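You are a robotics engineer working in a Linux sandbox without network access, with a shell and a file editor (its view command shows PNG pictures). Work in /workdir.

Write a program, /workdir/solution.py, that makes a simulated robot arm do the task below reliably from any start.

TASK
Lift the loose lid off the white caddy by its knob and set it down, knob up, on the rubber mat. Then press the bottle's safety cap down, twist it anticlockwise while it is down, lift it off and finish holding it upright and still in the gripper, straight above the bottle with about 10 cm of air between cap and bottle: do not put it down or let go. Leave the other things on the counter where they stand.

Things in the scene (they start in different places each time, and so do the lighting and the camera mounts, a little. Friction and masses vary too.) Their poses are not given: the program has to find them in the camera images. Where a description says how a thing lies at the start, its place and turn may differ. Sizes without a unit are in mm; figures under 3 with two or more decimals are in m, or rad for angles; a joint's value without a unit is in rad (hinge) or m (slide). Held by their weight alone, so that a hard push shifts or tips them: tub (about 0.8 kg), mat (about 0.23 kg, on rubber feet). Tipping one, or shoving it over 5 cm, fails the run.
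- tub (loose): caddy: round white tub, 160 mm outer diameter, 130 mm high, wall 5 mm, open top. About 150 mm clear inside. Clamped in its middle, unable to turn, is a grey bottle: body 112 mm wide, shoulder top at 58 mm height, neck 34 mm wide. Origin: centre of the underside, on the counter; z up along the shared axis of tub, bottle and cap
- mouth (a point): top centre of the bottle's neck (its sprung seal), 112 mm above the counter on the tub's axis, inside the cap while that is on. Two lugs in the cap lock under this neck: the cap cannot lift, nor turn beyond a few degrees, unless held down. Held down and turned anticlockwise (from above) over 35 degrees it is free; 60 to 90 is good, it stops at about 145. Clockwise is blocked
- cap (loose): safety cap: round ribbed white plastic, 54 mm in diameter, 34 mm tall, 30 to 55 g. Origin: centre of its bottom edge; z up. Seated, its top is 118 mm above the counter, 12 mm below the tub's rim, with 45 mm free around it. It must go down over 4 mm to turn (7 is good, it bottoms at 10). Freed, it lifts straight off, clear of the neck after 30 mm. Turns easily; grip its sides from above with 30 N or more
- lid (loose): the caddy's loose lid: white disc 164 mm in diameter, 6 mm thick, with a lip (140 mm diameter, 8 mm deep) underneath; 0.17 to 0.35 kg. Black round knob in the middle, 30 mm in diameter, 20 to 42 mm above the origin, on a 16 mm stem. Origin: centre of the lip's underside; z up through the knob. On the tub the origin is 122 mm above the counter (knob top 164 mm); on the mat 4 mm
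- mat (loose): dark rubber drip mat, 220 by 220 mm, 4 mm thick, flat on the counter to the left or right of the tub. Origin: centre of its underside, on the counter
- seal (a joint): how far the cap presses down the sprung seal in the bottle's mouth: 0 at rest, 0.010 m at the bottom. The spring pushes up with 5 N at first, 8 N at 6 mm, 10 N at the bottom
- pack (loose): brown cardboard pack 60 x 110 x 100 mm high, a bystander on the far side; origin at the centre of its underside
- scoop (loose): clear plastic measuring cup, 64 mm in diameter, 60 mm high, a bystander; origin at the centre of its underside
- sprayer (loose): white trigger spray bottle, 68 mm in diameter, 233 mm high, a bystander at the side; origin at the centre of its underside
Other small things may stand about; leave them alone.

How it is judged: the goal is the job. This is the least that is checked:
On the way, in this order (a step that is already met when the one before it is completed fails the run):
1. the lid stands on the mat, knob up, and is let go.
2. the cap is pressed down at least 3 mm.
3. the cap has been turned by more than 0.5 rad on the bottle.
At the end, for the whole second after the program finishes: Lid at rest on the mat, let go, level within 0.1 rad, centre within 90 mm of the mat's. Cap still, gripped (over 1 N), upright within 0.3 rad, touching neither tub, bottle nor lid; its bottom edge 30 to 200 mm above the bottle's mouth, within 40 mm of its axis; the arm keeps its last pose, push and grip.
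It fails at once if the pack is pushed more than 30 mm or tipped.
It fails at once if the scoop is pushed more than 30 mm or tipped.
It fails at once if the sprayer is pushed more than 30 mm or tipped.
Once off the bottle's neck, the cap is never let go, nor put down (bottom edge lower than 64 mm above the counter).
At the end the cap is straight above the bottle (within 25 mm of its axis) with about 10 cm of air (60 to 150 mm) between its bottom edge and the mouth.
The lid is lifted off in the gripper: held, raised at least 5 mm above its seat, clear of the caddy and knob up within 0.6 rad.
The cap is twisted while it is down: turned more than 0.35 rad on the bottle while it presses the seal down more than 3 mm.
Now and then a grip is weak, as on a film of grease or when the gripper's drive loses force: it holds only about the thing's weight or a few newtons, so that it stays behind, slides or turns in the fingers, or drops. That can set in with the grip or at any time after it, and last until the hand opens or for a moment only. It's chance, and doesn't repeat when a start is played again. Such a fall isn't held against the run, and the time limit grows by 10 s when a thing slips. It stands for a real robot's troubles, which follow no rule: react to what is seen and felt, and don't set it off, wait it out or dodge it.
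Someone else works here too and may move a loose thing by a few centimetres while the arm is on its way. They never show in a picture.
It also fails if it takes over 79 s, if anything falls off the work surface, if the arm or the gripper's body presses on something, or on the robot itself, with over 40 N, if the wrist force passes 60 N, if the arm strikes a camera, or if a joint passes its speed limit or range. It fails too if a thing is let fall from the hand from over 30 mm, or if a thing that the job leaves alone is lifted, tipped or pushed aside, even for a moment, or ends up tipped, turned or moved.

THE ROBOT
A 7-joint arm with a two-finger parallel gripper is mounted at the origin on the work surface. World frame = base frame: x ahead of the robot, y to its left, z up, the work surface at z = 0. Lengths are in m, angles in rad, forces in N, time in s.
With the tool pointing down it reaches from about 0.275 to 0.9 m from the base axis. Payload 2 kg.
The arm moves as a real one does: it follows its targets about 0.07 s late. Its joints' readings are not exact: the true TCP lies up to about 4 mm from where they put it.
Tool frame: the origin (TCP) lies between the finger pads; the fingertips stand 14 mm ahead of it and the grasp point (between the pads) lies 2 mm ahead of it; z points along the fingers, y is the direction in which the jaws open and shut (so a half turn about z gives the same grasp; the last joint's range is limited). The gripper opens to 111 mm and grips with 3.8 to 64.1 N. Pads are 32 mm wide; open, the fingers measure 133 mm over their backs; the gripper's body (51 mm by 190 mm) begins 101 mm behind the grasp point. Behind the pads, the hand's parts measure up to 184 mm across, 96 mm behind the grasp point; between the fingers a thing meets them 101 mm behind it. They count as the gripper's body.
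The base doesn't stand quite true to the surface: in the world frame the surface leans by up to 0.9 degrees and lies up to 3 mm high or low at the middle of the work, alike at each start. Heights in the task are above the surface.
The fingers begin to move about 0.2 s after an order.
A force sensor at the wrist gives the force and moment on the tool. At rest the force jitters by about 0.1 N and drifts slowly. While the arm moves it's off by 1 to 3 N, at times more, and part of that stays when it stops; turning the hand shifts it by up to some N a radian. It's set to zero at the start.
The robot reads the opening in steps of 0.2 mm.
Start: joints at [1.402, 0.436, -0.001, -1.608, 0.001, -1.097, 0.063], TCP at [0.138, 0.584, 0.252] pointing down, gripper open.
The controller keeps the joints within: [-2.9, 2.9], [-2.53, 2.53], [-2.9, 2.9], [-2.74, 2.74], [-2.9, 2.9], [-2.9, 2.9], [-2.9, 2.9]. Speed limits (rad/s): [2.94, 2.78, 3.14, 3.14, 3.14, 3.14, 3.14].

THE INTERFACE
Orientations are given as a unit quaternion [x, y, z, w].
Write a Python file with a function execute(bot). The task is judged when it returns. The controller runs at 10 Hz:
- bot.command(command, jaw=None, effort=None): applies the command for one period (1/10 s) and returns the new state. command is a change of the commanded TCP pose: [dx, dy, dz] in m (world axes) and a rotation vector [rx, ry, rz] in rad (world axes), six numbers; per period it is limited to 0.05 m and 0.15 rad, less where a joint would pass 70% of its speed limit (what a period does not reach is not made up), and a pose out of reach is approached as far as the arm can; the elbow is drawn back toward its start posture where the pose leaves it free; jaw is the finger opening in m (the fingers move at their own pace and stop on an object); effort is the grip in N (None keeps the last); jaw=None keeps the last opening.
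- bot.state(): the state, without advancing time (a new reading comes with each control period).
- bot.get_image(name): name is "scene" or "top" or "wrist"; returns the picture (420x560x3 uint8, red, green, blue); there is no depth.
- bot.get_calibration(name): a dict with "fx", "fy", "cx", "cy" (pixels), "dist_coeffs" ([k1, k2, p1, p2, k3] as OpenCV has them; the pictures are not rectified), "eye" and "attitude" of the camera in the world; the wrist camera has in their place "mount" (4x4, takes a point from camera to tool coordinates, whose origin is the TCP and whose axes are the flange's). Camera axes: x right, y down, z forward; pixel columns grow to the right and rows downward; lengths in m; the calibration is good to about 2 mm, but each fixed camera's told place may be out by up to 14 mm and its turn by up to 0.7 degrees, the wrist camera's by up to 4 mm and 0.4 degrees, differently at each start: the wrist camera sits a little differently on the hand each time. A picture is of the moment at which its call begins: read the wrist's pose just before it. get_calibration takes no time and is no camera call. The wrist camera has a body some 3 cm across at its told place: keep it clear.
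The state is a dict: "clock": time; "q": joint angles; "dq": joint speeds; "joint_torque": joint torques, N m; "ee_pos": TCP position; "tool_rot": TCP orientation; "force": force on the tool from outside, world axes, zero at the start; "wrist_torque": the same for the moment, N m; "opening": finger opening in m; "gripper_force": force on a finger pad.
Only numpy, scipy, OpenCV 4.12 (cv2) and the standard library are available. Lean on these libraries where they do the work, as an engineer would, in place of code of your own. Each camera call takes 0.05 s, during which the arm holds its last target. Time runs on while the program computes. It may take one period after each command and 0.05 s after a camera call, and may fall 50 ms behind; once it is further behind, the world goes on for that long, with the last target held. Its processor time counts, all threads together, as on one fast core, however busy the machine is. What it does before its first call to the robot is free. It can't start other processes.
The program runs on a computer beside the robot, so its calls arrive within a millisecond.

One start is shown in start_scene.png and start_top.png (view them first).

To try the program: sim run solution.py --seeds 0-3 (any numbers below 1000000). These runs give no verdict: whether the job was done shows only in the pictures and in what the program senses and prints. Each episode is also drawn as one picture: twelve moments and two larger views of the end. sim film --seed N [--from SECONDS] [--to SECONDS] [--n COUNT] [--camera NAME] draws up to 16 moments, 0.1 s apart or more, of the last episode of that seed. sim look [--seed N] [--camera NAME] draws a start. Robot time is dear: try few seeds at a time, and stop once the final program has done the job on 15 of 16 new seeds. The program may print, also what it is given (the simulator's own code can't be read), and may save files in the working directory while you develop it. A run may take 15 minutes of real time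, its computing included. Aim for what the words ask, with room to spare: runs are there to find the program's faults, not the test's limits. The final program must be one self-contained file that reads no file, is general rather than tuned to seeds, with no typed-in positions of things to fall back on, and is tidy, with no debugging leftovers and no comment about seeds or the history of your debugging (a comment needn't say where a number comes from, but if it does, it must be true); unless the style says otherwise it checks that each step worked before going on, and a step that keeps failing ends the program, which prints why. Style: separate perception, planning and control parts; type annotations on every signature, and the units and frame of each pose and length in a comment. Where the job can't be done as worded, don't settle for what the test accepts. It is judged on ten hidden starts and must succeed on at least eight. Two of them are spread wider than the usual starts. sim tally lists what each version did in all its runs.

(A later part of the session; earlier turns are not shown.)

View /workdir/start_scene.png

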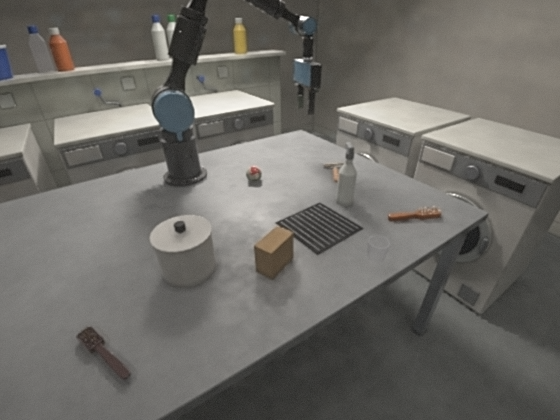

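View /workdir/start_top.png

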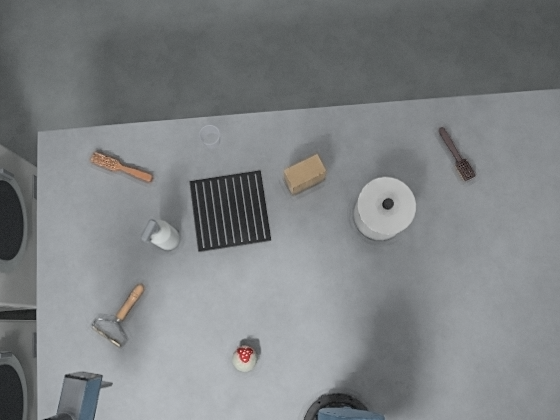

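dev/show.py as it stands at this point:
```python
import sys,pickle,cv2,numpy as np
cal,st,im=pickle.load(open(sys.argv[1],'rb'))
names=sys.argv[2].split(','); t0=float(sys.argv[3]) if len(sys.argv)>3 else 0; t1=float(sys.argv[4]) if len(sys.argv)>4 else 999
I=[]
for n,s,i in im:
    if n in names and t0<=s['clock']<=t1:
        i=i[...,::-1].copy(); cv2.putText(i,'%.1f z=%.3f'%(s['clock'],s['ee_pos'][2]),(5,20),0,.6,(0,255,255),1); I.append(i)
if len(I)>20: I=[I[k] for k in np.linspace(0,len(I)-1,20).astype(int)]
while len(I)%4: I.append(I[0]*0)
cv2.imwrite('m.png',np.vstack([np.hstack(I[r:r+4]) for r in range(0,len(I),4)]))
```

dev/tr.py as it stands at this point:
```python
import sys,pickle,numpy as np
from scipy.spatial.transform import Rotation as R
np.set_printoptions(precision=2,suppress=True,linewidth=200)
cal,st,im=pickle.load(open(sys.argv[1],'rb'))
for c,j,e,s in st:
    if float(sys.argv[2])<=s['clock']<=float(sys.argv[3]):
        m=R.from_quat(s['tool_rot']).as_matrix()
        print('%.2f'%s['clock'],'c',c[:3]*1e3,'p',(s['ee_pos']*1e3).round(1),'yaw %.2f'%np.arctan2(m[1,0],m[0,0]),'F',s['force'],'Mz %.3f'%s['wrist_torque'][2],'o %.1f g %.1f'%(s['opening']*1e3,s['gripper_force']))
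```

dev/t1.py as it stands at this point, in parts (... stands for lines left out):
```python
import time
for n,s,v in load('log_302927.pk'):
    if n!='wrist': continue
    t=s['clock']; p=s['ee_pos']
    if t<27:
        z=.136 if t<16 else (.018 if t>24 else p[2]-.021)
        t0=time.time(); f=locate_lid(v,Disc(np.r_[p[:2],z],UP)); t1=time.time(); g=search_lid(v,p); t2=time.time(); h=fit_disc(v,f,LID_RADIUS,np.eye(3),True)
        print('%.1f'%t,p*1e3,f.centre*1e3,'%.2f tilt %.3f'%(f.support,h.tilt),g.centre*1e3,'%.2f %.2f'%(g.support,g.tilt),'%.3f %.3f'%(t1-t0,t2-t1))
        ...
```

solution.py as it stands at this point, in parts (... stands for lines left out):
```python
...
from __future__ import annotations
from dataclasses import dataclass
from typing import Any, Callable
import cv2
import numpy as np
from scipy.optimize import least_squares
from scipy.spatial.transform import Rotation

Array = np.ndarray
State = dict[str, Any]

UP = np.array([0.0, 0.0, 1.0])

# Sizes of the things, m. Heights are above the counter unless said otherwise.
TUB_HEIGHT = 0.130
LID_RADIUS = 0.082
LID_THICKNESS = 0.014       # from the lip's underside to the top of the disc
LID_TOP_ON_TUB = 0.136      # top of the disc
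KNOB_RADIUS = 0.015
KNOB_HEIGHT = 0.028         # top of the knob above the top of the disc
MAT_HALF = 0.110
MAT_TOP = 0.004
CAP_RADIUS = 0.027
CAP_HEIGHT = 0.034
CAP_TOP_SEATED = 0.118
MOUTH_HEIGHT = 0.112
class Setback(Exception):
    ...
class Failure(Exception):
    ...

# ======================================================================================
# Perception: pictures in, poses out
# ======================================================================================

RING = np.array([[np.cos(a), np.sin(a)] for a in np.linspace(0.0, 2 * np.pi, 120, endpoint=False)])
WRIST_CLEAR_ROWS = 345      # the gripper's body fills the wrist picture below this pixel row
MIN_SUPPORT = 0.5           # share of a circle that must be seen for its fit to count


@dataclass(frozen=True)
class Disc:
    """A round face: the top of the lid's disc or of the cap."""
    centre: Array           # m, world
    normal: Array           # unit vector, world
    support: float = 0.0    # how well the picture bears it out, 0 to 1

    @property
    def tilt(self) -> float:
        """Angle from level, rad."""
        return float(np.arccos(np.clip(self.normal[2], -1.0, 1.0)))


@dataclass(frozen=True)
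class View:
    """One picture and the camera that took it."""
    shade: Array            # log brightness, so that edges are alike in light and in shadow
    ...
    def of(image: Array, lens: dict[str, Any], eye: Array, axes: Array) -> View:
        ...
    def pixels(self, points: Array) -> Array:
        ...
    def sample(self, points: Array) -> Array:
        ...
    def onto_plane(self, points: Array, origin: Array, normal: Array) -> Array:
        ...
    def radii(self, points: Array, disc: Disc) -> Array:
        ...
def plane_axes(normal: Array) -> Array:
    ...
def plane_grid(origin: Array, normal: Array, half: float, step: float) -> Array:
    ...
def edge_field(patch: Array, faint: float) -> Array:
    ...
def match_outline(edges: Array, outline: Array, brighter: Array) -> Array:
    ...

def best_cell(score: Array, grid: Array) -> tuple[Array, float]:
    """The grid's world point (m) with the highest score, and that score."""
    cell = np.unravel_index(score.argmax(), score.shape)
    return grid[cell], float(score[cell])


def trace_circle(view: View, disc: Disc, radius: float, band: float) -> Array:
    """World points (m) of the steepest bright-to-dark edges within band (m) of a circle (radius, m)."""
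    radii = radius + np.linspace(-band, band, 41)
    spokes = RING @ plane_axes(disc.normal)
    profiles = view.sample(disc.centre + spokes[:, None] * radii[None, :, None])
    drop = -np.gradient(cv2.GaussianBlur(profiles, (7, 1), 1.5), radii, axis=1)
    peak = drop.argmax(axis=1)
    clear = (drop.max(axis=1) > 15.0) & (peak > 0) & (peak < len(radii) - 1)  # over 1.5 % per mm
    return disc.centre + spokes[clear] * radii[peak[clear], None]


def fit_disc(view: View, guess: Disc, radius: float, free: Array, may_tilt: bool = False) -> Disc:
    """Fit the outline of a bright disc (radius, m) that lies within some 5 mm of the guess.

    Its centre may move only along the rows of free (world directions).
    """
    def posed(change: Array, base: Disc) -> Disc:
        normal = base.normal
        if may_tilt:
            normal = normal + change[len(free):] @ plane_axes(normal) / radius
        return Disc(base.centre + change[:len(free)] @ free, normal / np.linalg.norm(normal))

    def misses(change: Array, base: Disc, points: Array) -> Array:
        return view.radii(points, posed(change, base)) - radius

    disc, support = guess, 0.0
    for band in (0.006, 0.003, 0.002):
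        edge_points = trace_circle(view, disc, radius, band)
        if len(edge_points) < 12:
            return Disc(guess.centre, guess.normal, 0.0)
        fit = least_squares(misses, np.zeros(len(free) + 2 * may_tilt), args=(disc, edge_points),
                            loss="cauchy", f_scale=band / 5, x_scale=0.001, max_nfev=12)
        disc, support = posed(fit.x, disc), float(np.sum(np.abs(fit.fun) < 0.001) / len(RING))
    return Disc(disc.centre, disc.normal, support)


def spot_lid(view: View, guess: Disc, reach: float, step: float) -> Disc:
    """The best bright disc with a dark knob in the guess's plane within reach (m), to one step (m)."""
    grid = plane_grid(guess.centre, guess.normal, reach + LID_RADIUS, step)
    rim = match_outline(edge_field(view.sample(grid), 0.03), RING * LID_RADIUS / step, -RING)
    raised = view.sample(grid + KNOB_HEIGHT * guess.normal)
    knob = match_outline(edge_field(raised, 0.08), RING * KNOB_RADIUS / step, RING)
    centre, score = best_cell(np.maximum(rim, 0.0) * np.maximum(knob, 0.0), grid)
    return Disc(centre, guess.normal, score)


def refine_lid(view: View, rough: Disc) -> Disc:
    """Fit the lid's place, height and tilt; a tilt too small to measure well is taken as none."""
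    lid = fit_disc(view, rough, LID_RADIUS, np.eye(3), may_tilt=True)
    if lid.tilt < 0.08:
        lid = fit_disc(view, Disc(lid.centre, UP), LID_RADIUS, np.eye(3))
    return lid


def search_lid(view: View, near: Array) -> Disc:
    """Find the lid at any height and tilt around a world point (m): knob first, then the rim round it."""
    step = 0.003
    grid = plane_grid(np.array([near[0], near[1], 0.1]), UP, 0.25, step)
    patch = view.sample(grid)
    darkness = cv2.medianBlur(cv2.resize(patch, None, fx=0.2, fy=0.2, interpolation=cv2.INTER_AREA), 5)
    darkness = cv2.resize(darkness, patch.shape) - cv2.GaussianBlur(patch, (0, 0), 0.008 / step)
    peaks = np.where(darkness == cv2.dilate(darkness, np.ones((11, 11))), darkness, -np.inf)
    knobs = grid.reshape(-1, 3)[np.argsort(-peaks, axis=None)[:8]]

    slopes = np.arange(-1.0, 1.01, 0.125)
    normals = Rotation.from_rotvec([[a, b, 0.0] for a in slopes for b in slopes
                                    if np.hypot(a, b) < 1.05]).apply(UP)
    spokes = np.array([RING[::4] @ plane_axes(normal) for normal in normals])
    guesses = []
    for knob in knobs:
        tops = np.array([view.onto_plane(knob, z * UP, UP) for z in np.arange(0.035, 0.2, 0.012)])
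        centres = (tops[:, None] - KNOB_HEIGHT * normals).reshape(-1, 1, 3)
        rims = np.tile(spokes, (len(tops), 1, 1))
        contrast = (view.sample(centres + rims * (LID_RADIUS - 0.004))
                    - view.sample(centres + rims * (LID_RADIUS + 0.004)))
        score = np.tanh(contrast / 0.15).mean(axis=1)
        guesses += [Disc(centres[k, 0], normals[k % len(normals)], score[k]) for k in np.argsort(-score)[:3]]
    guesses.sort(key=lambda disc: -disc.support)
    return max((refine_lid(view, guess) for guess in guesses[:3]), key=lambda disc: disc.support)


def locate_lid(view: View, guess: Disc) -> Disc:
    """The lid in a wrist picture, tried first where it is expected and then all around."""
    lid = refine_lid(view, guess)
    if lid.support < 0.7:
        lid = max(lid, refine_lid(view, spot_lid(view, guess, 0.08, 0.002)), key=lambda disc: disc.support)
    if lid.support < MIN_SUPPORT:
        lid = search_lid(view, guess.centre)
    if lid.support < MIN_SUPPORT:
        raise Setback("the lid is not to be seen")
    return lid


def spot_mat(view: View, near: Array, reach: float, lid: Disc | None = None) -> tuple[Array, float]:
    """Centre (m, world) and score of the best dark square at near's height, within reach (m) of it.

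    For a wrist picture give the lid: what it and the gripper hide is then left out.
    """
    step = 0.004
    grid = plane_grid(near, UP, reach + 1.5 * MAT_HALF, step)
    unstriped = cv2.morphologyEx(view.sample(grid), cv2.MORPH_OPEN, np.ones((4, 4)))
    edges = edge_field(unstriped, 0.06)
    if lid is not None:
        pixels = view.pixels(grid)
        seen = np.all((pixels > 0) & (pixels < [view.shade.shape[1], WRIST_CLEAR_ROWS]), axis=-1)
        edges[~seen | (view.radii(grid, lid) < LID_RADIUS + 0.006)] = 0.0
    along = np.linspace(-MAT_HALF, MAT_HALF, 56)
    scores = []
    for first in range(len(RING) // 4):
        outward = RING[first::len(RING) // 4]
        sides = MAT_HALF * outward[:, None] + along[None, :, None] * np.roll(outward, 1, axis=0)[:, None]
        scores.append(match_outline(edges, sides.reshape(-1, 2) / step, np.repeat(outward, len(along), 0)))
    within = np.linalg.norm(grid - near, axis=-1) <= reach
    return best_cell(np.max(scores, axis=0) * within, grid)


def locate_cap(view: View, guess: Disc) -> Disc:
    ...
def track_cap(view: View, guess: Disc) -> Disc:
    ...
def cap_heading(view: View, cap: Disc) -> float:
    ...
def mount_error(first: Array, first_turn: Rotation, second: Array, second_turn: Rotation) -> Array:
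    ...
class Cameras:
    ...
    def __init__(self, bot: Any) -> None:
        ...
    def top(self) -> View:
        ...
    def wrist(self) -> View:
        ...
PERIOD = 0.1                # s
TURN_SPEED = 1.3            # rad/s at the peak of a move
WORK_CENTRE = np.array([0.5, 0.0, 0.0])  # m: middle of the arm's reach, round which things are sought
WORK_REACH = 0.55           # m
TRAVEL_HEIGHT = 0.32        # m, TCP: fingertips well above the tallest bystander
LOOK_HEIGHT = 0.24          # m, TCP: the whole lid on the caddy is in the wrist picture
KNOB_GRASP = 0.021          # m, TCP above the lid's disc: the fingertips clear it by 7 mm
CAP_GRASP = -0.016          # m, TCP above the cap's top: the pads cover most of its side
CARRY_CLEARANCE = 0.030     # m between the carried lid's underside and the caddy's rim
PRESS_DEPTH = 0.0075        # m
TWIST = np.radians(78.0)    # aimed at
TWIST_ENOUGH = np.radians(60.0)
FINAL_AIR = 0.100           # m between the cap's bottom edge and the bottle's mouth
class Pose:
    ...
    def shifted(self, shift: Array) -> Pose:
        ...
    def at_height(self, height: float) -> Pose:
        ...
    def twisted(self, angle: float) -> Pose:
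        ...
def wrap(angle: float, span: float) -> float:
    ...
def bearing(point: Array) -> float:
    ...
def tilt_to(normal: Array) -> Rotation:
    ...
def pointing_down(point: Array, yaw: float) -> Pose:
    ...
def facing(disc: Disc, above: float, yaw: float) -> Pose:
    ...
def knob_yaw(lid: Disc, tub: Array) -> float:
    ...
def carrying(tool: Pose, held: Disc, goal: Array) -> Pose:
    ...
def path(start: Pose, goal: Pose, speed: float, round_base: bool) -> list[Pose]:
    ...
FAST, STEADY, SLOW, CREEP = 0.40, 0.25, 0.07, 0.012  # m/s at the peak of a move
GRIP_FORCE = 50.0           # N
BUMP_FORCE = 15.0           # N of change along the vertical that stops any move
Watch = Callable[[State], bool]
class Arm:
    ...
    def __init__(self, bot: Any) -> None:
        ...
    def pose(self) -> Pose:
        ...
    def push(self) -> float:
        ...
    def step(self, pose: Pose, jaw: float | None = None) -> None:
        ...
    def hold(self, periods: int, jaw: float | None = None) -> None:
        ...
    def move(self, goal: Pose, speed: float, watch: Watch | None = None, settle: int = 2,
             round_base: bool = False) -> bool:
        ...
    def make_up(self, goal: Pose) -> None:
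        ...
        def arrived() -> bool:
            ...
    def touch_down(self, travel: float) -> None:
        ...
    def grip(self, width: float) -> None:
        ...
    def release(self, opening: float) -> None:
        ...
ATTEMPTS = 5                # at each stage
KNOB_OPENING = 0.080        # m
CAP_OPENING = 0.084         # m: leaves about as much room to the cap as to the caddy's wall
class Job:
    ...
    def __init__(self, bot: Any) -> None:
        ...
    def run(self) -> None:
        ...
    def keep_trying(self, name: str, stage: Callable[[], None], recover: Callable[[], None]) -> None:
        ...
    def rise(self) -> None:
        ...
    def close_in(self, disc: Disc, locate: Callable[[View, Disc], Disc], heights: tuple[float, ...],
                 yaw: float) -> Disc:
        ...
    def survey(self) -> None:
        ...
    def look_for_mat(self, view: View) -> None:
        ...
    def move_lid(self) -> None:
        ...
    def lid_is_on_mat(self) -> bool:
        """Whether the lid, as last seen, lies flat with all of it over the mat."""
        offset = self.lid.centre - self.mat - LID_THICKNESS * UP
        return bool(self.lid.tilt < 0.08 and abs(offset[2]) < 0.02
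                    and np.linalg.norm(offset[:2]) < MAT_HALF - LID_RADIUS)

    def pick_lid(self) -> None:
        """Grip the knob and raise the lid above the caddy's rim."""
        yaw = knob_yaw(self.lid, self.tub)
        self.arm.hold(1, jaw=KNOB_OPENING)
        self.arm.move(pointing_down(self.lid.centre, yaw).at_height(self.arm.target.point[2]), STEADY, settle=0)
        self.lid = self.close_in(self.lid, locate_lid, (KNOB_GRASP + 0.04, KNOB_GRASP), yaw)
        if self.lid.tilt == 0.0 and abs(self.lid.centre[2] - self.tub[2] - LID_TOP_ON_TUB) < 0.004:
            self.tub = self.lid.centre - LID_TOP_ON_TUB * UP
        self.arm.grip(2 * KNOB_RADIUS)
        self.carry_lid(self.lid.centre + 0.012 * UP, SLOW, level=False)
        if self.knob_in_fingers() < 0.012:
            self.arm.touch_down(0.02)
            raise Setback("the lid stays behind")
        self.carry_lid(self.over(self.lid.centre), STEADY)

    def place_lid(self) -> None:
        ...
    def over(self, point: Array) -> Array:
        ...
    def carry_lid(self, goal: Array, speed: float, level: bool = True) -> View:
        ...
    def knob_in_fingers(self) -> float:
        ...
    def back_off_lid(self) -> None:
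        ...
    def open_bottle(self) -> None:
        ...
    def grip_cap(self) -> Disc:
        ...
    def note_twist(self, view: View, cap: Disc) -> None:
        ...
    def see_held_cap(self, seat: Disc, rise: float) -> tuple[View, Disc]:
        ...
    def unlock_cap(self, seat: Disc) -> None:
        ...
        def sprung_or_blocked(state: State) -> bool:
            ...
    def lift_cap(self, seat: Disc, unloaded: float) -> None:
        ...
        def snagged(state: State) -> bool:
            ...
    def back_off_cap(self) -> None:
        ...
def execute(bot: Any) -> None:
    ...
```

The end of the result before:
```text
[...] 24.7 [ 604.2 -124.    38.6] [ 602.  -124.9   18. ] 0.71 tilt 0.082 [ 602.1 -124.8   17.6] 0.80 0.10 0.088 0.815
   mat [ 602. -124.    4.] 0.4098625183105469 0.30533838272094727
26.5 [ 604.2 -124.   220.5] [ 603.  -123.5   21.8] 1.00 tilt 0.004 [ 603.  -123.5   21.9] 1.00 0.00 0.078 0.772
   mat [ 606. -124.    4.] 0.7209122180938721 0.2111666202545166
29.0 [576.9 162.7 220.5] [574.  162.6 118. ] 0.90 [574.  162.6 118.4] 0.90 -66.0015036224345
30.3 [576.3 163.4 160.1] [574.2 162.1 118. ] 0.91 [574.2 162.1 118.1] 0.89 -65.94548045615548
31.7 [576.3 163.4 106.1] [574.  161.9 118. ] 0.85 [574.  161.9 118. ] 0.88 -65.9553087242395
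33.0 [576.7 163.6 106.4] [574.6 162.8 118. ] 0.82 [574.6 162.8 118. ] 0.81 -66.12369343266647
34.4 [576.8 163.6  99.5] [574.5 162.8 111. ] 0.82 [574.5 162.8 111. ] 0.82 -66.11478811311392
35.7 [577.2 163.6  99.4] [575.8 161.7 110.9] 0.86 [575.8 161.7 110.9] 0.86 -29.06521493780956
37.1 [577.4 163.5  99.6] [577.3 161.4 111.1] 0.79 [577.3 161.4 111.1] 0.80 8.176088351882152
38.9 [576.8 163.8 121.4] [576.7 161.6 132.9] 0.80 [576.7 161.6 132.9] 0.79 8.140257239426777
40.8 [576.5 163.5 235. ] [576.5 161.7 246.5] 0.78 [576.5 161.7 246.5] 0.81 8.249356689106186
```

```bash
cd /workdir; python3 - <<'E'
s=open('solution.py').read()
a=s.index('def fit_disc'); b=s.index('def spot_lid')
s=s[:a]+'''def fit_disc(view: View, guess: Disc, radius: float, free: Array, may_tilt: bool = False) -> Disc:
    """Fit the outline of a bright disc (radius, m) that lies within some 5 mm of the guess.

    Its centre may move only along the rows of free (world directions).
    """
    def posed(change: Array, base: Disc, across: Array) -> Disc:
        normal = base.normal + change[len(free):] @ across / radius if may_tilt else base.normal
        return Disc(base.centre + change[:len(free)] @ free, normal / np.linalg.norm(normal))

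    def misses(change: Array, base: Disc, across: Array, points: Array) -> Array:
        return view.radii(points, posed(change, base, across)) - radius

    disc, support = guess, 0.0
    for band, loss in ((0.007, "soft_l1"), (0.004, "soft_l1"), (0.002, "cauchy")):
        edge_points, across = trace_circle(view, disc, radius, band), plane_axes(disc.normal)
        if len(edge_points) < 12:
            return Disc(guess.centre, guess.normal, 0.0)
        fit = least_squares(misses, np.zeros(len(free) + 2 * may_tilt), args=(disc, across, edge_points),
                            loss=loss, f_scale=0.0004, x_scale=0.002, ftol=1e-3, gtol=None, max_nfev=25)
        disc, support = posed(fit.x, disc, across), float(np.sum(np.abs(fit.fun) < 0.0008) / len(RING))
    return Disc(disc.centre, disc.normal, support)


'''+s[b:]
a=s.index('def refine_lid'); b=s.index('def search_lid')
s=s[:a]+'''def refine_lid(view: View, rough: Disc) -> Disc:
    """Fit the lid's place, height and tilt; it is taken as level unless a tilt fits clearly better."""
    level = fit_disc(view, Disc(rough.centre, UP), LID_RADIUS, np.eye(3))
    if level.support > 0.8:
        return level
    tilted = fit_disc(view, level if rough.tilt == 0.0 else rough, LID_RADIUS, np.eye(3), may_tilt=True)
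    return tilted if tilted.support > level.support + 0.08 else level


'''+s[b:]
s=s.replace("    if lid.support < 0.7:\n","    if lid.support < 0.8:\n")
s=s.replace("UP = np.array([0.0, 0.0, 1.0])\n","cv2.setNumThreads(1)        # the time of all threads counts, and more threads only add to it\n\nUP = np.array([0.0, 0.0, 1.0])\n")
open('solution.py','w').write(s)
E
cat solution.py dev/ld.py dev/t1.py > /tmp/t.py; python3 /tmp/t.py
cat > dev/t2.py <<'E'
import time
rng=np.random.default_rng(0)
for n,s,v in load('log_302927.pk'):
    t=s['clock']; p=s['ee_pos']
    if n!='wrist' or t>27: continue
    z=.136 if t<16 else (.018 if t>24 else p[2]-.021)
    f=locate_lid(v,Disc(np.r_[p[:2],z],UP)); E=[]
    for k in range(30):
        try: g=locate_lid(v,Disc(f.centre+rng.uniform(-1,1,3)*[[.006,.006,.008],[.012,.012,.01],[.04,.04,.02]][k%3],UP)); E.append((np.linalg.norm(g.centre-f.centre)*1e3,g.tilt*100,g.support*100))
        except Setback: E.append((99,0,0))
    print('%.1f'%t,np.max(E,0),np.min(E,0),np.sum(np.array(E)[:,0]>1.5))
E
cat solution.py dev/ld.py dev/t2.py > /tmp/t.py; python3 /tmp/t.py
```

```text
4.0 [584.  166.5 340.4] [576.2 161.5 136.1] 0.98 tilt 0.014 [576.1 161.5 136.2] 0.98 0.00 0.023 0.549
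5.3 [584.3 165.1 240.1] [576.6 161.2 136. ] 0.97 tilt 0.006 [576.6 161.2 136. ] 0.97 0.00 0.028 0.545
7.7 [584.1 164.9 240.5] [574.4 163.7 135.9] 0.94 tilt 0.011 [574.4 163.8 135.9] 0.95 0.00 0.016 0.499
10.0 [584.1 164.9 240.7] [576.9 165.7 137. ] 0.94 tilt 0.031 [576.9 165.7 137. ] 0.94 0.00 0.025 0.491
12.4 [576.4 163.2 201. ] [574.3 163.4 135.8] 0.86 tilt 0.006 [574.3 163.4 135.8] 0.86 0.00 0.022 0.548
13.7 [576.  163.3 157.3] [574.3 163.1 135.4] 0.72 tilt 0.061 [574.5 162.8 134.2] 0.62 0.00 0.092 0.619
15.1 [576.6 163.6 157.4] [574.4 163.6 136.2] 0.85 tilt 0.006 [574.3 163.6 136.2] 0.82 0.00 0.014 0.479
16.4 [576.5 163.5 200.7] [574.2 163.4 179.5] 0.81 tilt 0.004 [575.2 162.8 168.6] 0.59 0.23 0.063 0.511
18.9 [ 604.4 -123.   200.2] [ 602.4 -123.2  179.1] 0.89 tilt 0.014 [556.9 -49.6  93. ] 0.36 0.00 0.016 0.522
   mat [ 606. -124.    4.] 0.3103701174259186 0.1967175006866455
20.8 [ 604.1 -123.8   55.1] [ 602.3 -124.2   35.3] 0.82 tilt 0.009 [ 602.3 -124.2   35.3] 0.81 0.00 0.017 0.504
   mat [ 602. -124.    4.] 0.48137980699539185 0.1540536880493164
24.7 [ 604.2 -124.    38.6] [ 602.4 -124.4   18.8] 0.78 tilt 0.020 [ 602.4 -124.4   18.9] 0.78 0.00 0.110 0.619
   mat [ 602. -124.    4.] 0.4098625183105469 0.20708632469177246
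26.5 [ 604.2 -124.   220.5] [ 603.  -123.5   21.8] 0.97 tilt 0.008 [ 603.  -123.5   21.9] 0.98 0.00 0.025 0.556
   mat [ 606. -124.    4.] 0.7209122180938721 0.21099090576171875
29.0 [576.9 162.7 220.5] [574.  162.6 118. ] 0.86 [574.  162.6 118.5] 0.87 -66.02451833933003
30.3 [576.3 163.4 160.1] [574.2 162.1 118. ] 0.84 [574.2 162.1 118.2] 0.82 -66.03321334949523
31.7 [576.3 163.4 106.1] [574.  161.9 118. ] 0.78 [574.  161.9 118.1] 0.78 -65.85413485492843
33.0 [576.7 163.6 106.4] [574.5 162.7 118. ] 0.73 [574.5 162.7 118. ] 0.76 -66.0793957822959
34.4 [576.8 163.6  99.5] [574.5 162.8 111. ] 0.78 [574.5 162.8 111. ] 0.78 -66.07883279472578
35.7 [577.2 163.6  99.4] [575.8 161.7 110.9] 0.79 [575.8 161.7 110.9] 0.78 -29.010427663062
37.1 [577.4 163.5  99.6] [577.3 161.3 111.1] 0.76 [577.3 161.3 111.1] 0.77 8.14208021788719
38.9 [576.8 163.8 121.4] [576.7 161.6 132.9] 0.78 [576.7 161.6 132.9] 0.78 8.140257239426777
40.8 [576.5 163.5 235. ] [576.5 161.7 246.5] 0.75 [576.5 161.7 246.5] 0.76 8.273825281025355
4.0 [  2.4   1.8 100. ] [ 0.1  0.  90.8] 1
5.3 [ 0.3  0.9 97.5] [ 0.   0.  96.7] 0
7.7 [ 0.1  0.  95.8] [ 0.   0.  94.2] 0
10.0 [ 1.4  3.1 96.7] [ 0.   0.  90.8] 0
12.4 [13.6 55.5 90. ] [ 0.  0. 65.] 2
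13.7 [ 1.6  7.6 82.5] [ 0.   0.  67.5] 1
15.1 [ 0.3  0.  85.8] [ 0.   0.  81.7] 0
16.4 [12.7 19.3 85. ] [ 0.   0.  59.2] 2
18.9 [24.7 44.4 89.2] [ 0.  0. 50.] 1
20.8 [15.3 13.2 83.3] [ 0.   0.  56.7] 3
24.7 [ 3.7 16.4 80. ] [ 0.   0.  60.8] 5
26.5 [ 0.2  0.8 99.2] [ 0.  0. 95.] 0
```

```bash
cd /workdir; python3 - <<'E'
s=open('solution.py').read()
a=s.index('def locate_lid'); b=s.index('def spot_mat')
s=s[:a]+'''def locate_lid(view: View, guess: Disc) -> Disc:
    """The lid in a wrist picture: tried where it is expected, then near there, then all around."""
    lid = refine_lid(view, guess)
    for rise in (0.0, -0.008, 0.008, -0.016):
        if lid.support < GOOD_SUPPORT:
            rough = spot_lid(view, Disc(guess.centre + rise * UP, guess.normal), 0.07, 0.002)
            lid = best_disc([lid, refine_lid(view, rough)])
    if lid.support < 0.65:
        lid = best_disc([lid, search_lid(view, guess.centre)])
    if lid.support < MIN_SUPPORT:
        raise Setback("the lid is not to be seen")
    return best_disc([lid, refine_lid(view, lid)])


'''+s[b:]
s=s.replace("return max((refine_lid(view, guess) for guess in guesses[:3]), key=lambda disc: disc.support)","return best_disc([refine_lid(view, guess) for guess in guesses[:3]])")
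s=s.replace("level.support > 0.8:","level.support > GOOD_SUPPORT:")
s=s.replace("for its fit to count\n","for its fit to count\nGOOD_SUPPORT = 0.78         # with this much seen, no better fit is sought\n")
s=s.replace('''def trace_circle(''','''def best_disc(discs: list[Disc]) -> Disc:
    """The one that the picture bears out best."""
    return max(discs, key=lambda disc: disc.support)


def trace_circle(''')
open('solution.py','w').write(s)
E
cat solution.py dev/ld.py dev/t2.py > /tmp/t.py; time python3 /tmp/t.py
```

```text
4.0 [  0.4   1.8 100. ] [ 0.   0.  97.5] 0
5.3 [ 0.1  0.  97.5] [ 0.   0.  97.5] 0
7.7 [ 0.1  0.  95.8] [ 0.   0.  94.2] 0
10.0 [ 0.7  3.1 96.7] [ 0.   0.  94.2] 0
12.4 [13.6 55.5 90. ] [ 0.   0.  85.8] 1
13.7 [ 1.2  6.3 82.5] [ 0.1  0.  71.7] 0
15.1 [ 0.1  0.  85.8] [ 0.   0.  82.5] 0
16.4 [ 0.4  0.5 85. ] [ 0.   0.  79.2] 0
18.9 [ 0.1  0.  89.2] [ 0.  0. 85.] 0
20.8 [ 0.2  0.  85. ] [ 0.   0.  82.5] 0
24.7 [ 0.5  0.  80.8] [ 0.   0.  77.5] 0
26.5 [  0.2   0.8 100. ] [ 0.   0.  97.5] 0

real	0m33.799s
user	0m33.503s
sys	0m0.980s
```

```bash
cd /workdir; python3 - <<'E'
s=open('solution.py').read()
a=s.index('def refine_lid'); b=s.index('def search_lid')
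s=s[:a]+'''def knob_agrees(view: View, lid: Disc) -> bool:
    """Whether the knob is where this pose puts it; the rim alone fits two tilts equally well."""
    spokes = RING[None] @ plane_axes(lid.normal)
    knob = view.sample(lid.centre + KNOB_HEIGHT * lid.normal + 0.7 * KNOB_RADIUS * spokes)
    white = np.median(view.sample(lid.centre + 0.8 * LID_RADIUS * spokes))
    return bool(np.mean(knob < white - 0.25) > 0.85)


def refine_lid(view: View, rough: Disc) -> Disc:
    """Fit the lid's place, height and tilt; it is taken as level unless a tilt fits clearly better."""
    level = fit_disc(view, Disc(rough.centre, UP), LID_RADIUS, np.eye(3))
    if level.support > GOOD_SUPPORT:
        return level
    tilted = fit_disc(view, level if rough.is_level else rough, LID_RADIUS, np.eye(3), may_tilt=True)
    if tilted.is_level:
        return best_disc([level, fit_disc(view, Disc(tilted.centre, UP), LID_RADIUS, np.eye(3))])
    return tilted if tilted.support > level.support + 0.08 and knob_agrees(view, tilted) else level


'''+s[b:]
s=s.replace('''    def tilt(self) -> float:
        """Angle from level, rad."""
        return float(np.arccos(np.clip(self.normal[2], -1.0, 1.0)))
''','''    def is_level(self) -> bool:
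        """Whether it is within 0.07 rad of level."""
        return bool(self.normal[2] > np.cos(0.07))
''')
s=s.replace("self.lid.tilt < 0.08 and","self.lid.is_level and").replace("self.lid.tilt == 0.0 and","self.lid.is_level and")
open('solution.py','w').write(s)
E
sed -i 's/g.tilt\*100/np.arccos(g.normal[2])*100/' dev/t2.py
cat solution.py dev/ld.py dev/t2.py > /tmp/t.py; python3 /tmp/t.py
cat solution.py dev/logger.py > dev/run.py; sim run dev/run.py --seeds 1-4
```

```text
4.0 [  0.3   0.  100. ] [ 0.   0.  97.5] 0
5.3 [ 0.1  0.  97.5] [ 0.   0.  97.5] 0
7.7 [ 0.1  0.  95.8] [ 0.   0.  94.2] 0
10.0 [ 0.1  0.  95. ] [ 0.   0.  94.2] 0
12.4 [ 0.1  0.  90. ] [ 0.   0.  85.8] 0
13.7 [ 0.8  0.  82.5] [ 0.1  0.  73.3] 0
15.1 [ 0.1  0.  85.8] [ 0.   0.  82.5] 0
16.4 [ 0.4  0.  85. ] [ 0.   0.  79.2] 0
18.9 [ 0.1  0.  89.2] [ 0.  0. 85.] 0
20.8 [ 0.2  0.  84.2] [ 0.   0.  82.5] 0
24.7 [ 0.7  0.  80.8] [ 0.   0.  77.5] 0
26.5 [  0.2   0.  100. ] [ 0.   0.  97.5] 0
seed 1: ran (33.43 s, 0.53 s of it while the program computed)
  peaks (forces smoothed over 0.04 s; joint_speed as a share of its limit): {'wrist_N': 9.7, 'joint_speed': 0.35}
  printed:
    Done: cap turned 78 degrees, held 99 mm above the mouth
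    LOG log_275387.pk
seed 2: ran (31.1 s, 0.2 s of it while the program computed)
  peaks (forces smoothed over 0.04 s; joint_speed as a share of its limit): {'wrist_N': 14.98, 'joint_speed': 0.36}; upsets: ['mat was moved 19 mm at 12.1 s']
  printed:
    Done: cap turned 78 degrees, held 95 mm above the mouth
    LOG log_293692.pk
seed 3: ran (32.23 s, 0.23 s of it while the program computed)
  peaks (forces smoothed over 0.04 s; joint_speed as a share of its limit): {'wrist_N': 8.16, 'joint_speed': 0.37}; upsets: ['mat was moved 25 mm at 12.6 s']
  printed:
    Done: cap turned 78 degrees, held 99 mm above the mouth
    LOG log_305798.pk
seed 4: ran (32.31 s, 0.31 s of it while the program computed)
  peaks (forces smoothed over 0.04 s; joint_speed as a share of its limit): {'wrist_N': 16.87, 'joint_speed': 0.36}
  printed:
    Done: cap turned 79 degrees, held 100 mm above the mouth
    LOG log_278085.pk
seed 1 drawn, picture: /workdir/pics/film_6_1.png
seed 2 drawn, picture: /workdir/pics/film_6_2.png
seed 3 drawn, picture: /workdir/pics/film_6_3.png
seed 4 drawn, picture: /workdir/pics/film_6_4.png
4 run
```

View /workdir/pics/film_6_2.png

```bash
cd /workdir; python3 dev/show.py log_293692.pk wrist; python3 dev/tr.py log_293692.pk 23 32
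```

View /workdir/m.png

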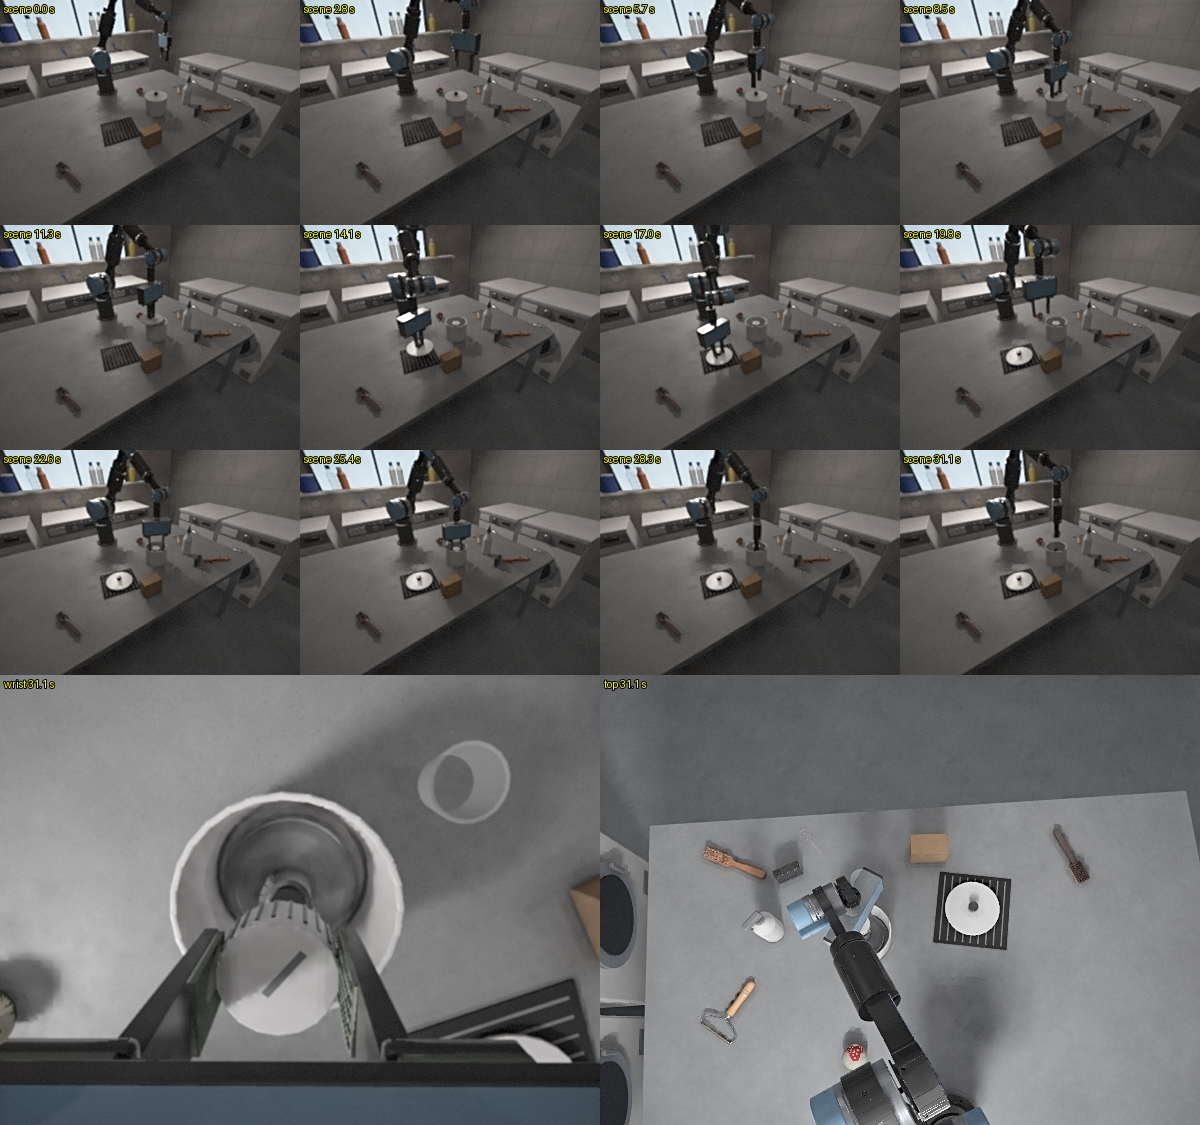

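```text
23.05 c [ 0.01  0.   -0.94] p [558.8 195.5 101.4] yaw -0.34 F [-2.16 -0.61 -0.12] Mz -0.026 o 84.0 g 0.0
23.15 c [0. 0. 0.] p [558.9 195.5 101. ] yaw -0.34 F [-1.97 -0.72  0.54] Mz -0.020 o 84.0 g 0.0
23.25 c [0. 0. 0.] p [558.9 195.5 101. ] yaw -0.34 F [-1.87 -0.61  0.4 ] Mz -0.027 o 84.0 g 0.0
23.40 c [0. 0. 0.] p [558.9 195.5 100.9] yaw -0.34 F [-1.97 -0.43  0.39] Mz -0.030 o 84.0 g 0.0
23.50 c [0. 0. 0.] p [558.8 195.5 100.8] yaw -0.34 F [-2.14 -0.72  0.56] Mz -0.030 o 84.0 g 0.0
23.60 c [0. 0. 0.] p [558.8 195.5 100.8] yaw -0.34 F [-2.1  -0.72  0.49] Mz -0.023 o 66.0 g 0.0
23.70 c [0. 0. 0.] p [558.8 195.5 100.7] yaw -0.34 F [-2.11 -0.72  0.36] Mz -0.031 o 53.9 g 50.0
23.80 c [0. 0. 0.] p [558.8 195.5 100.9] yaw -0.34 F [-1.94 -0.77  0.3 ] Mz -0.033 o 53.9 g 50.0
23.95 c [ 0.    0.   -0.21] p [558.9 195.5 101. ] yaw -0.34 F [-2.04 -0.72  0.3 ] Mz -0.025 o 53.9 g 50.0
24.05 c [ 0.    0.   -0.57] p [559.  195.6 100.9] yaw -0.34 F [-1.94 -0.77  0.21] Mz -0.020 o 53.9 g 50.0
24.15 c [ 0.    0.   -0.84] p [559.1 195.7 100.7] yaw -0.34 F [-2.23 -0.67  1.24] Mz -0.023 o 53.9 g 50.0
24.25 c [ 0.    0.   -1.02] p [559.1 195.6 100.5] yaw -0.34 F [-3.4  -0.75  5.19] Mz -0.019 o 53.9 g 50.0
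24.35 c [ 0.    0.   -1.11] p [559.2 195.6  99.3] yaw -0.34 F [-3.78 -1.04  5.79] Mz -0.020 o 53.9 g 50.0
24.45 c [ 0.    0.   -1.11] p [559.2 195.7  97.8] yaw -0.34 F [-3.35 -0.76  6.14] Mz -0.023 o 53.9 g 50.0
24.55 c [ 0.    0.   -1.02] p [559.2 195.7  96.7] yaw -0.34 F [-3.26 -0.78  6.9 ] Mz -0.023 o 53.9 g 50.0
24.65 c [ 0.    0.   -0.84] p [559.2 195.7  95.8] yaw -0.34 F [-3.29 -0.94  7.16] Mz -0.016 o 53.9 g 50.0
24.75 c [ 0.    0.   -0.57] p [559.2 195.7  95.1] yaw -0.34 F [-3.74 -0.76  7.29] Mz -0.022 o 53.9 g 50.0
24.85 c [ 0.    0.   -0.21] p [559.2 195.6  94.7] yaw -0.34 F [-3.75 -0.71  7.63] Mz -0.027 o 53.9 g 50.0
24.95 c [0. 0. 0.] p [559.2 195.7  94.6] yaw -0.34 F [-3.57 -0.69  7.89] Mz -0.020 o 53.9 g 50.0
25.05 c [0. 0. 0.] p [559.2 195.7  94.5] yaw -0.34 F [-3.7  -0.87  7.77] Mz -0.028 o 53.9 g 50.0
25.20 c [0. 0. 0.] p [559.2 195.7  94.3] yaw -0.34 F [-3.17 -0.57  7.4 ] Mz -0.069 o 53.9 g 50.0
25.30 c [0. 0. 0.] p [559.3 195.7  93.7] yaw -0.31 F [-2.78 -0.56  7.33] Mz -0.075 o 53.9 g 50.0
25.40 c [0. 0. 0.] p [559.4 195.7  93.3] yaw -0.26 F [-2.23 -0.73  7.85] Mz -0.087 o 53.9 g 50.0
25.50 c [0. 0. 0.] p [559.5 195.7  93.3] yaw -0.18 F [-3.16 -0.78  8.83] Mz -0.080 o 53.9 g 50.0
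25.60 c [0. 0. 0.] p [559.5 195.8  93.4] yaw -0.09 F [-2.33 -1.03  8.74] Mz -0.078 o 53.9 g 50.0
25.70 c [0. 0. 0.] p [559.6 195.8  93.5] yaw 0.02 F [-2.42 -1.01  9.14] Mz -0.068 o 53.9 g 50.0
25.80 c [0. 0. 0.] p [559.6 195.7  93.5] yaw 0.14 F [-2.63 -0.59  8.22] Mz -0.068 o 53.9 g 50.0
25.90 c [0. 0. 0.] p [559.5 195.7  93.5] yaw 0.26 F [-1.7  -1.39  7.76] Mz -0.071 o 53.9 g 50.0
26.00 c [0. 0. 0.] p [559.5 195.6  93.5] yaw 0.39 F [-1.28 -1.22  8.17] Mz -0.065 o 53.9 g 50.0
26.10 c [0. 0. 0.] p [559.5 195.5  93.5] yaw 0.51 F [-1.9  -1.65  8.98] Mz -0.065 o 53.9 g 50.0
26.20 c [0. 0. 0.] p [559.5 195.5  93.5] yaw 0.63 F [-1.93 -0.94  7.36] Mz -0.062 o 53.9 g 50.0
26.30 c [0. 0. 0.] p [559.6 195.4  93.5] yaw 0.74 F [-2.37 -1.32  7.61] Mz -0.054 o 53.9 g 50.0
26.40 c [0. 0. 0.] p [559.7 195.4  93.5] yaw 0.84 F [-1.72 -0.82  7.98] Mz -0.047 o 53.9 g 50.0
26.50 c [0. 0. 0.] p [559.8 195.4  93.5] yaw 0.92 F [-1.86 -0.83  8.15] Mz -0.058 o 53.9 g 50.0
26.60 c [0. 0. 0.] p [559.9 195.4  93.5] yaw 0.97 F [-1.74 -1.08  7.89] Mz -0.057 o 53.9 g 50.0
26.70 c [0. 0. 0.] p [559.9 195.4  93.5] yaw 1.01 F [-0.81 -0.52  7.76] Mz -0.041 o 53.9 g 50.0
26.80 c [0. 0. 0.] p [559.9 195.3  93.9] yaw 1.02 F [-0.46 -0.37  8.12] Mz -0.037 o 53.9 g 50.0
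26.90 c [0. 0. 0.] p [559.9 195.4  94.4] yaw 1.02 F [-0.6  -0.59  7.77] Mz -0.045 o 53.9 g 50.0
27.05 c [0.   0.   0.49] p [559.9 195.4  94.7] yaw 1.02 F [-0.4  -1.69  7.48] Mz -0.048 o 53.9 g 50.0
27.15 c [0.  0.  1.3] p [559.9 195.4  95.2] yaw 1.02 F [-0.69 -0.73  7.03] Mz -0.040 o 53.9 g 50.0
27.25 c [0.   0.   1.84] p [559.9 195.4  96.1] yaw 1.02 F [ 0.15 -0.94  6.44] Mz -0.036 o 53.9 g 50.0
27.35 c [0.   0.   2.11] p [559.8 195.4  97.4] yaw 1.02 F [ 0.07 -0.73  5.64] Mz -0.041 o 53.9 g 50.0
27.45 c [0.   0.   2.11] p [559.8 195.4  99.4] yaw 1.02 F [ 0.03 -1.03  4.72] Mz -0.034 o 53.9 g 50.0
27.55 c [0.   0.   1.84] p [559.2 195.4 101.3] yaw 1.02 F [-0.24 -0.79 -0.17] Mz -0.005 o 53.9 g 50.0
27.65 c [0.  0.  1.3] p [558.2 195.1 102.7] yaw 1.02 F [-0.68 -0.87 -0.35] Mz -0.011 o 53.9 g 50.0
27.75 c [0.   0.   0.49] p [558.6 195.3 104.2] yaw 1.02 F [-0.2  -0.03 -0.21] Mz -0.011 o 53.9 g 50.0
27.85 c [0. 0. 0.] p [558.9 195.5 105. ] yaw 1.02 F [-0.5  -0.64 -0.29] Mz -0.014 o 53.9 g 50.0
27.95 c [0.   0.   3.11] p [558.6 195.5 106. ] yaw 1.02 F [-0.25 -0.17 -0.66] Mz -0.009 o 53.9 g 50.0
28.05 c [0.   0.   5.78] p [558.2 195.4 109.5] yaw 1.02 F [-0.52 -1.32 -1.26] Mz -0.007 o 53.9 g 50.0
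28.15 c [0.   0.   3.11] p [559.  195.7 115.4] yaw 1.02 F [-0.42 -0.91 -0.11] Mz 0.006 o 53.9 g 50.0
28.25 c [0. 0. 0.] p [559.8 195.8 118.7] yaw 1.02 F [ 0.09 -0.77  0.19] Mz -0.012 o 53.9 g 50.0
28.40 c [0.   0.   3.14] p [558.8 195.6 119. ] yaw 1.02 F [-0.08 -0.41 -0.39] Mz -0.002 o 54.1 g 28.1
28.50 c [0.   0.   8.51] p [557.9 195.2 122.1] yaw 1.02 F [ 0.16 -0.34 -1.31] Mz -0.019 o 54.9 g 3.0
28.60 c [ 0.    0.   12.54] p [558.  195.1 132.2] yaw 1.02 F [ 0.12 -0.43 -1.65] Mz -0.010 o 53.8 g 50.0
28.70 c [ 0.    0.   15.23] p [558.7 195.5 147.5] yaw 1.02 F [ 1.24 -0.53 -0.63] Mz -0.007 o 53.8 g 50.0
28.80 c [ 0.    0.   16.58] p [559.2 195.7 164.6] yaw 1.02 F [ 0.51 -0.36 -0.02] Mz -0.015 o 53.8 g 50.0
28.90 c [ 0.    0.   16.58] p [559.4 195.7 181.7] yaw 1.02 F [-0.88  0.11 -0.6 ] Mz -0.010 o 53.8 g 50.0
29.00 c [ 0.    0.   15.23] p [559.5 195.7 198.1] yaw 1.02 F [ 0.47 -0.52  0.4 ] Mz -0.011 o 53.8 g 50.0
29.10 c [ 0.    0.   12.54] p [559.6 195.8 212.5] yaw 1.02 F [ 0.44 -1.4  -0.08] Mz -0.009 o 53.8 g 50.0
29.20 c [0.   0.   8.51] p [559.6 195.8 223.2] yaw 1.02 F [-0.62 -1.15  0.85] Mz -0.010 o 53.8 g 50.0
29.30 c [0.   0.   3.14] p [559.5 195.7 228.9] yaw 1.02 F [-0.28 -0.74 -0.15] Mz -0.017 o 53.8 g 50.0
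29.40 c [0. 0. 0.] p [559.1 195.6 230. ] yaw 1.02 F [-0.31 -0.29 -0.01] Mz -0.008 o 53.8 g 50.0
29.50 c [0. 0. 0.] p [558.7 195.5 229.6] yaw 1.02 F [-0.19 -0.4  -0.04] Mz -0.003 o 53.8 g 50.0
29.65 c [0. 0. 0.] p [558.7 195.6 229. ] yaw 1.02 F [-0.4  -0.57 -0.13] Mz -0.011 o 53.8 g 50.0
29.75 c [0. 0. 0.] p [558.8 195.5 229. ] yaw 1.02 F [-0.56 -0.44 -0.31] Mz -0.007 o 53.8 g 50.0
```

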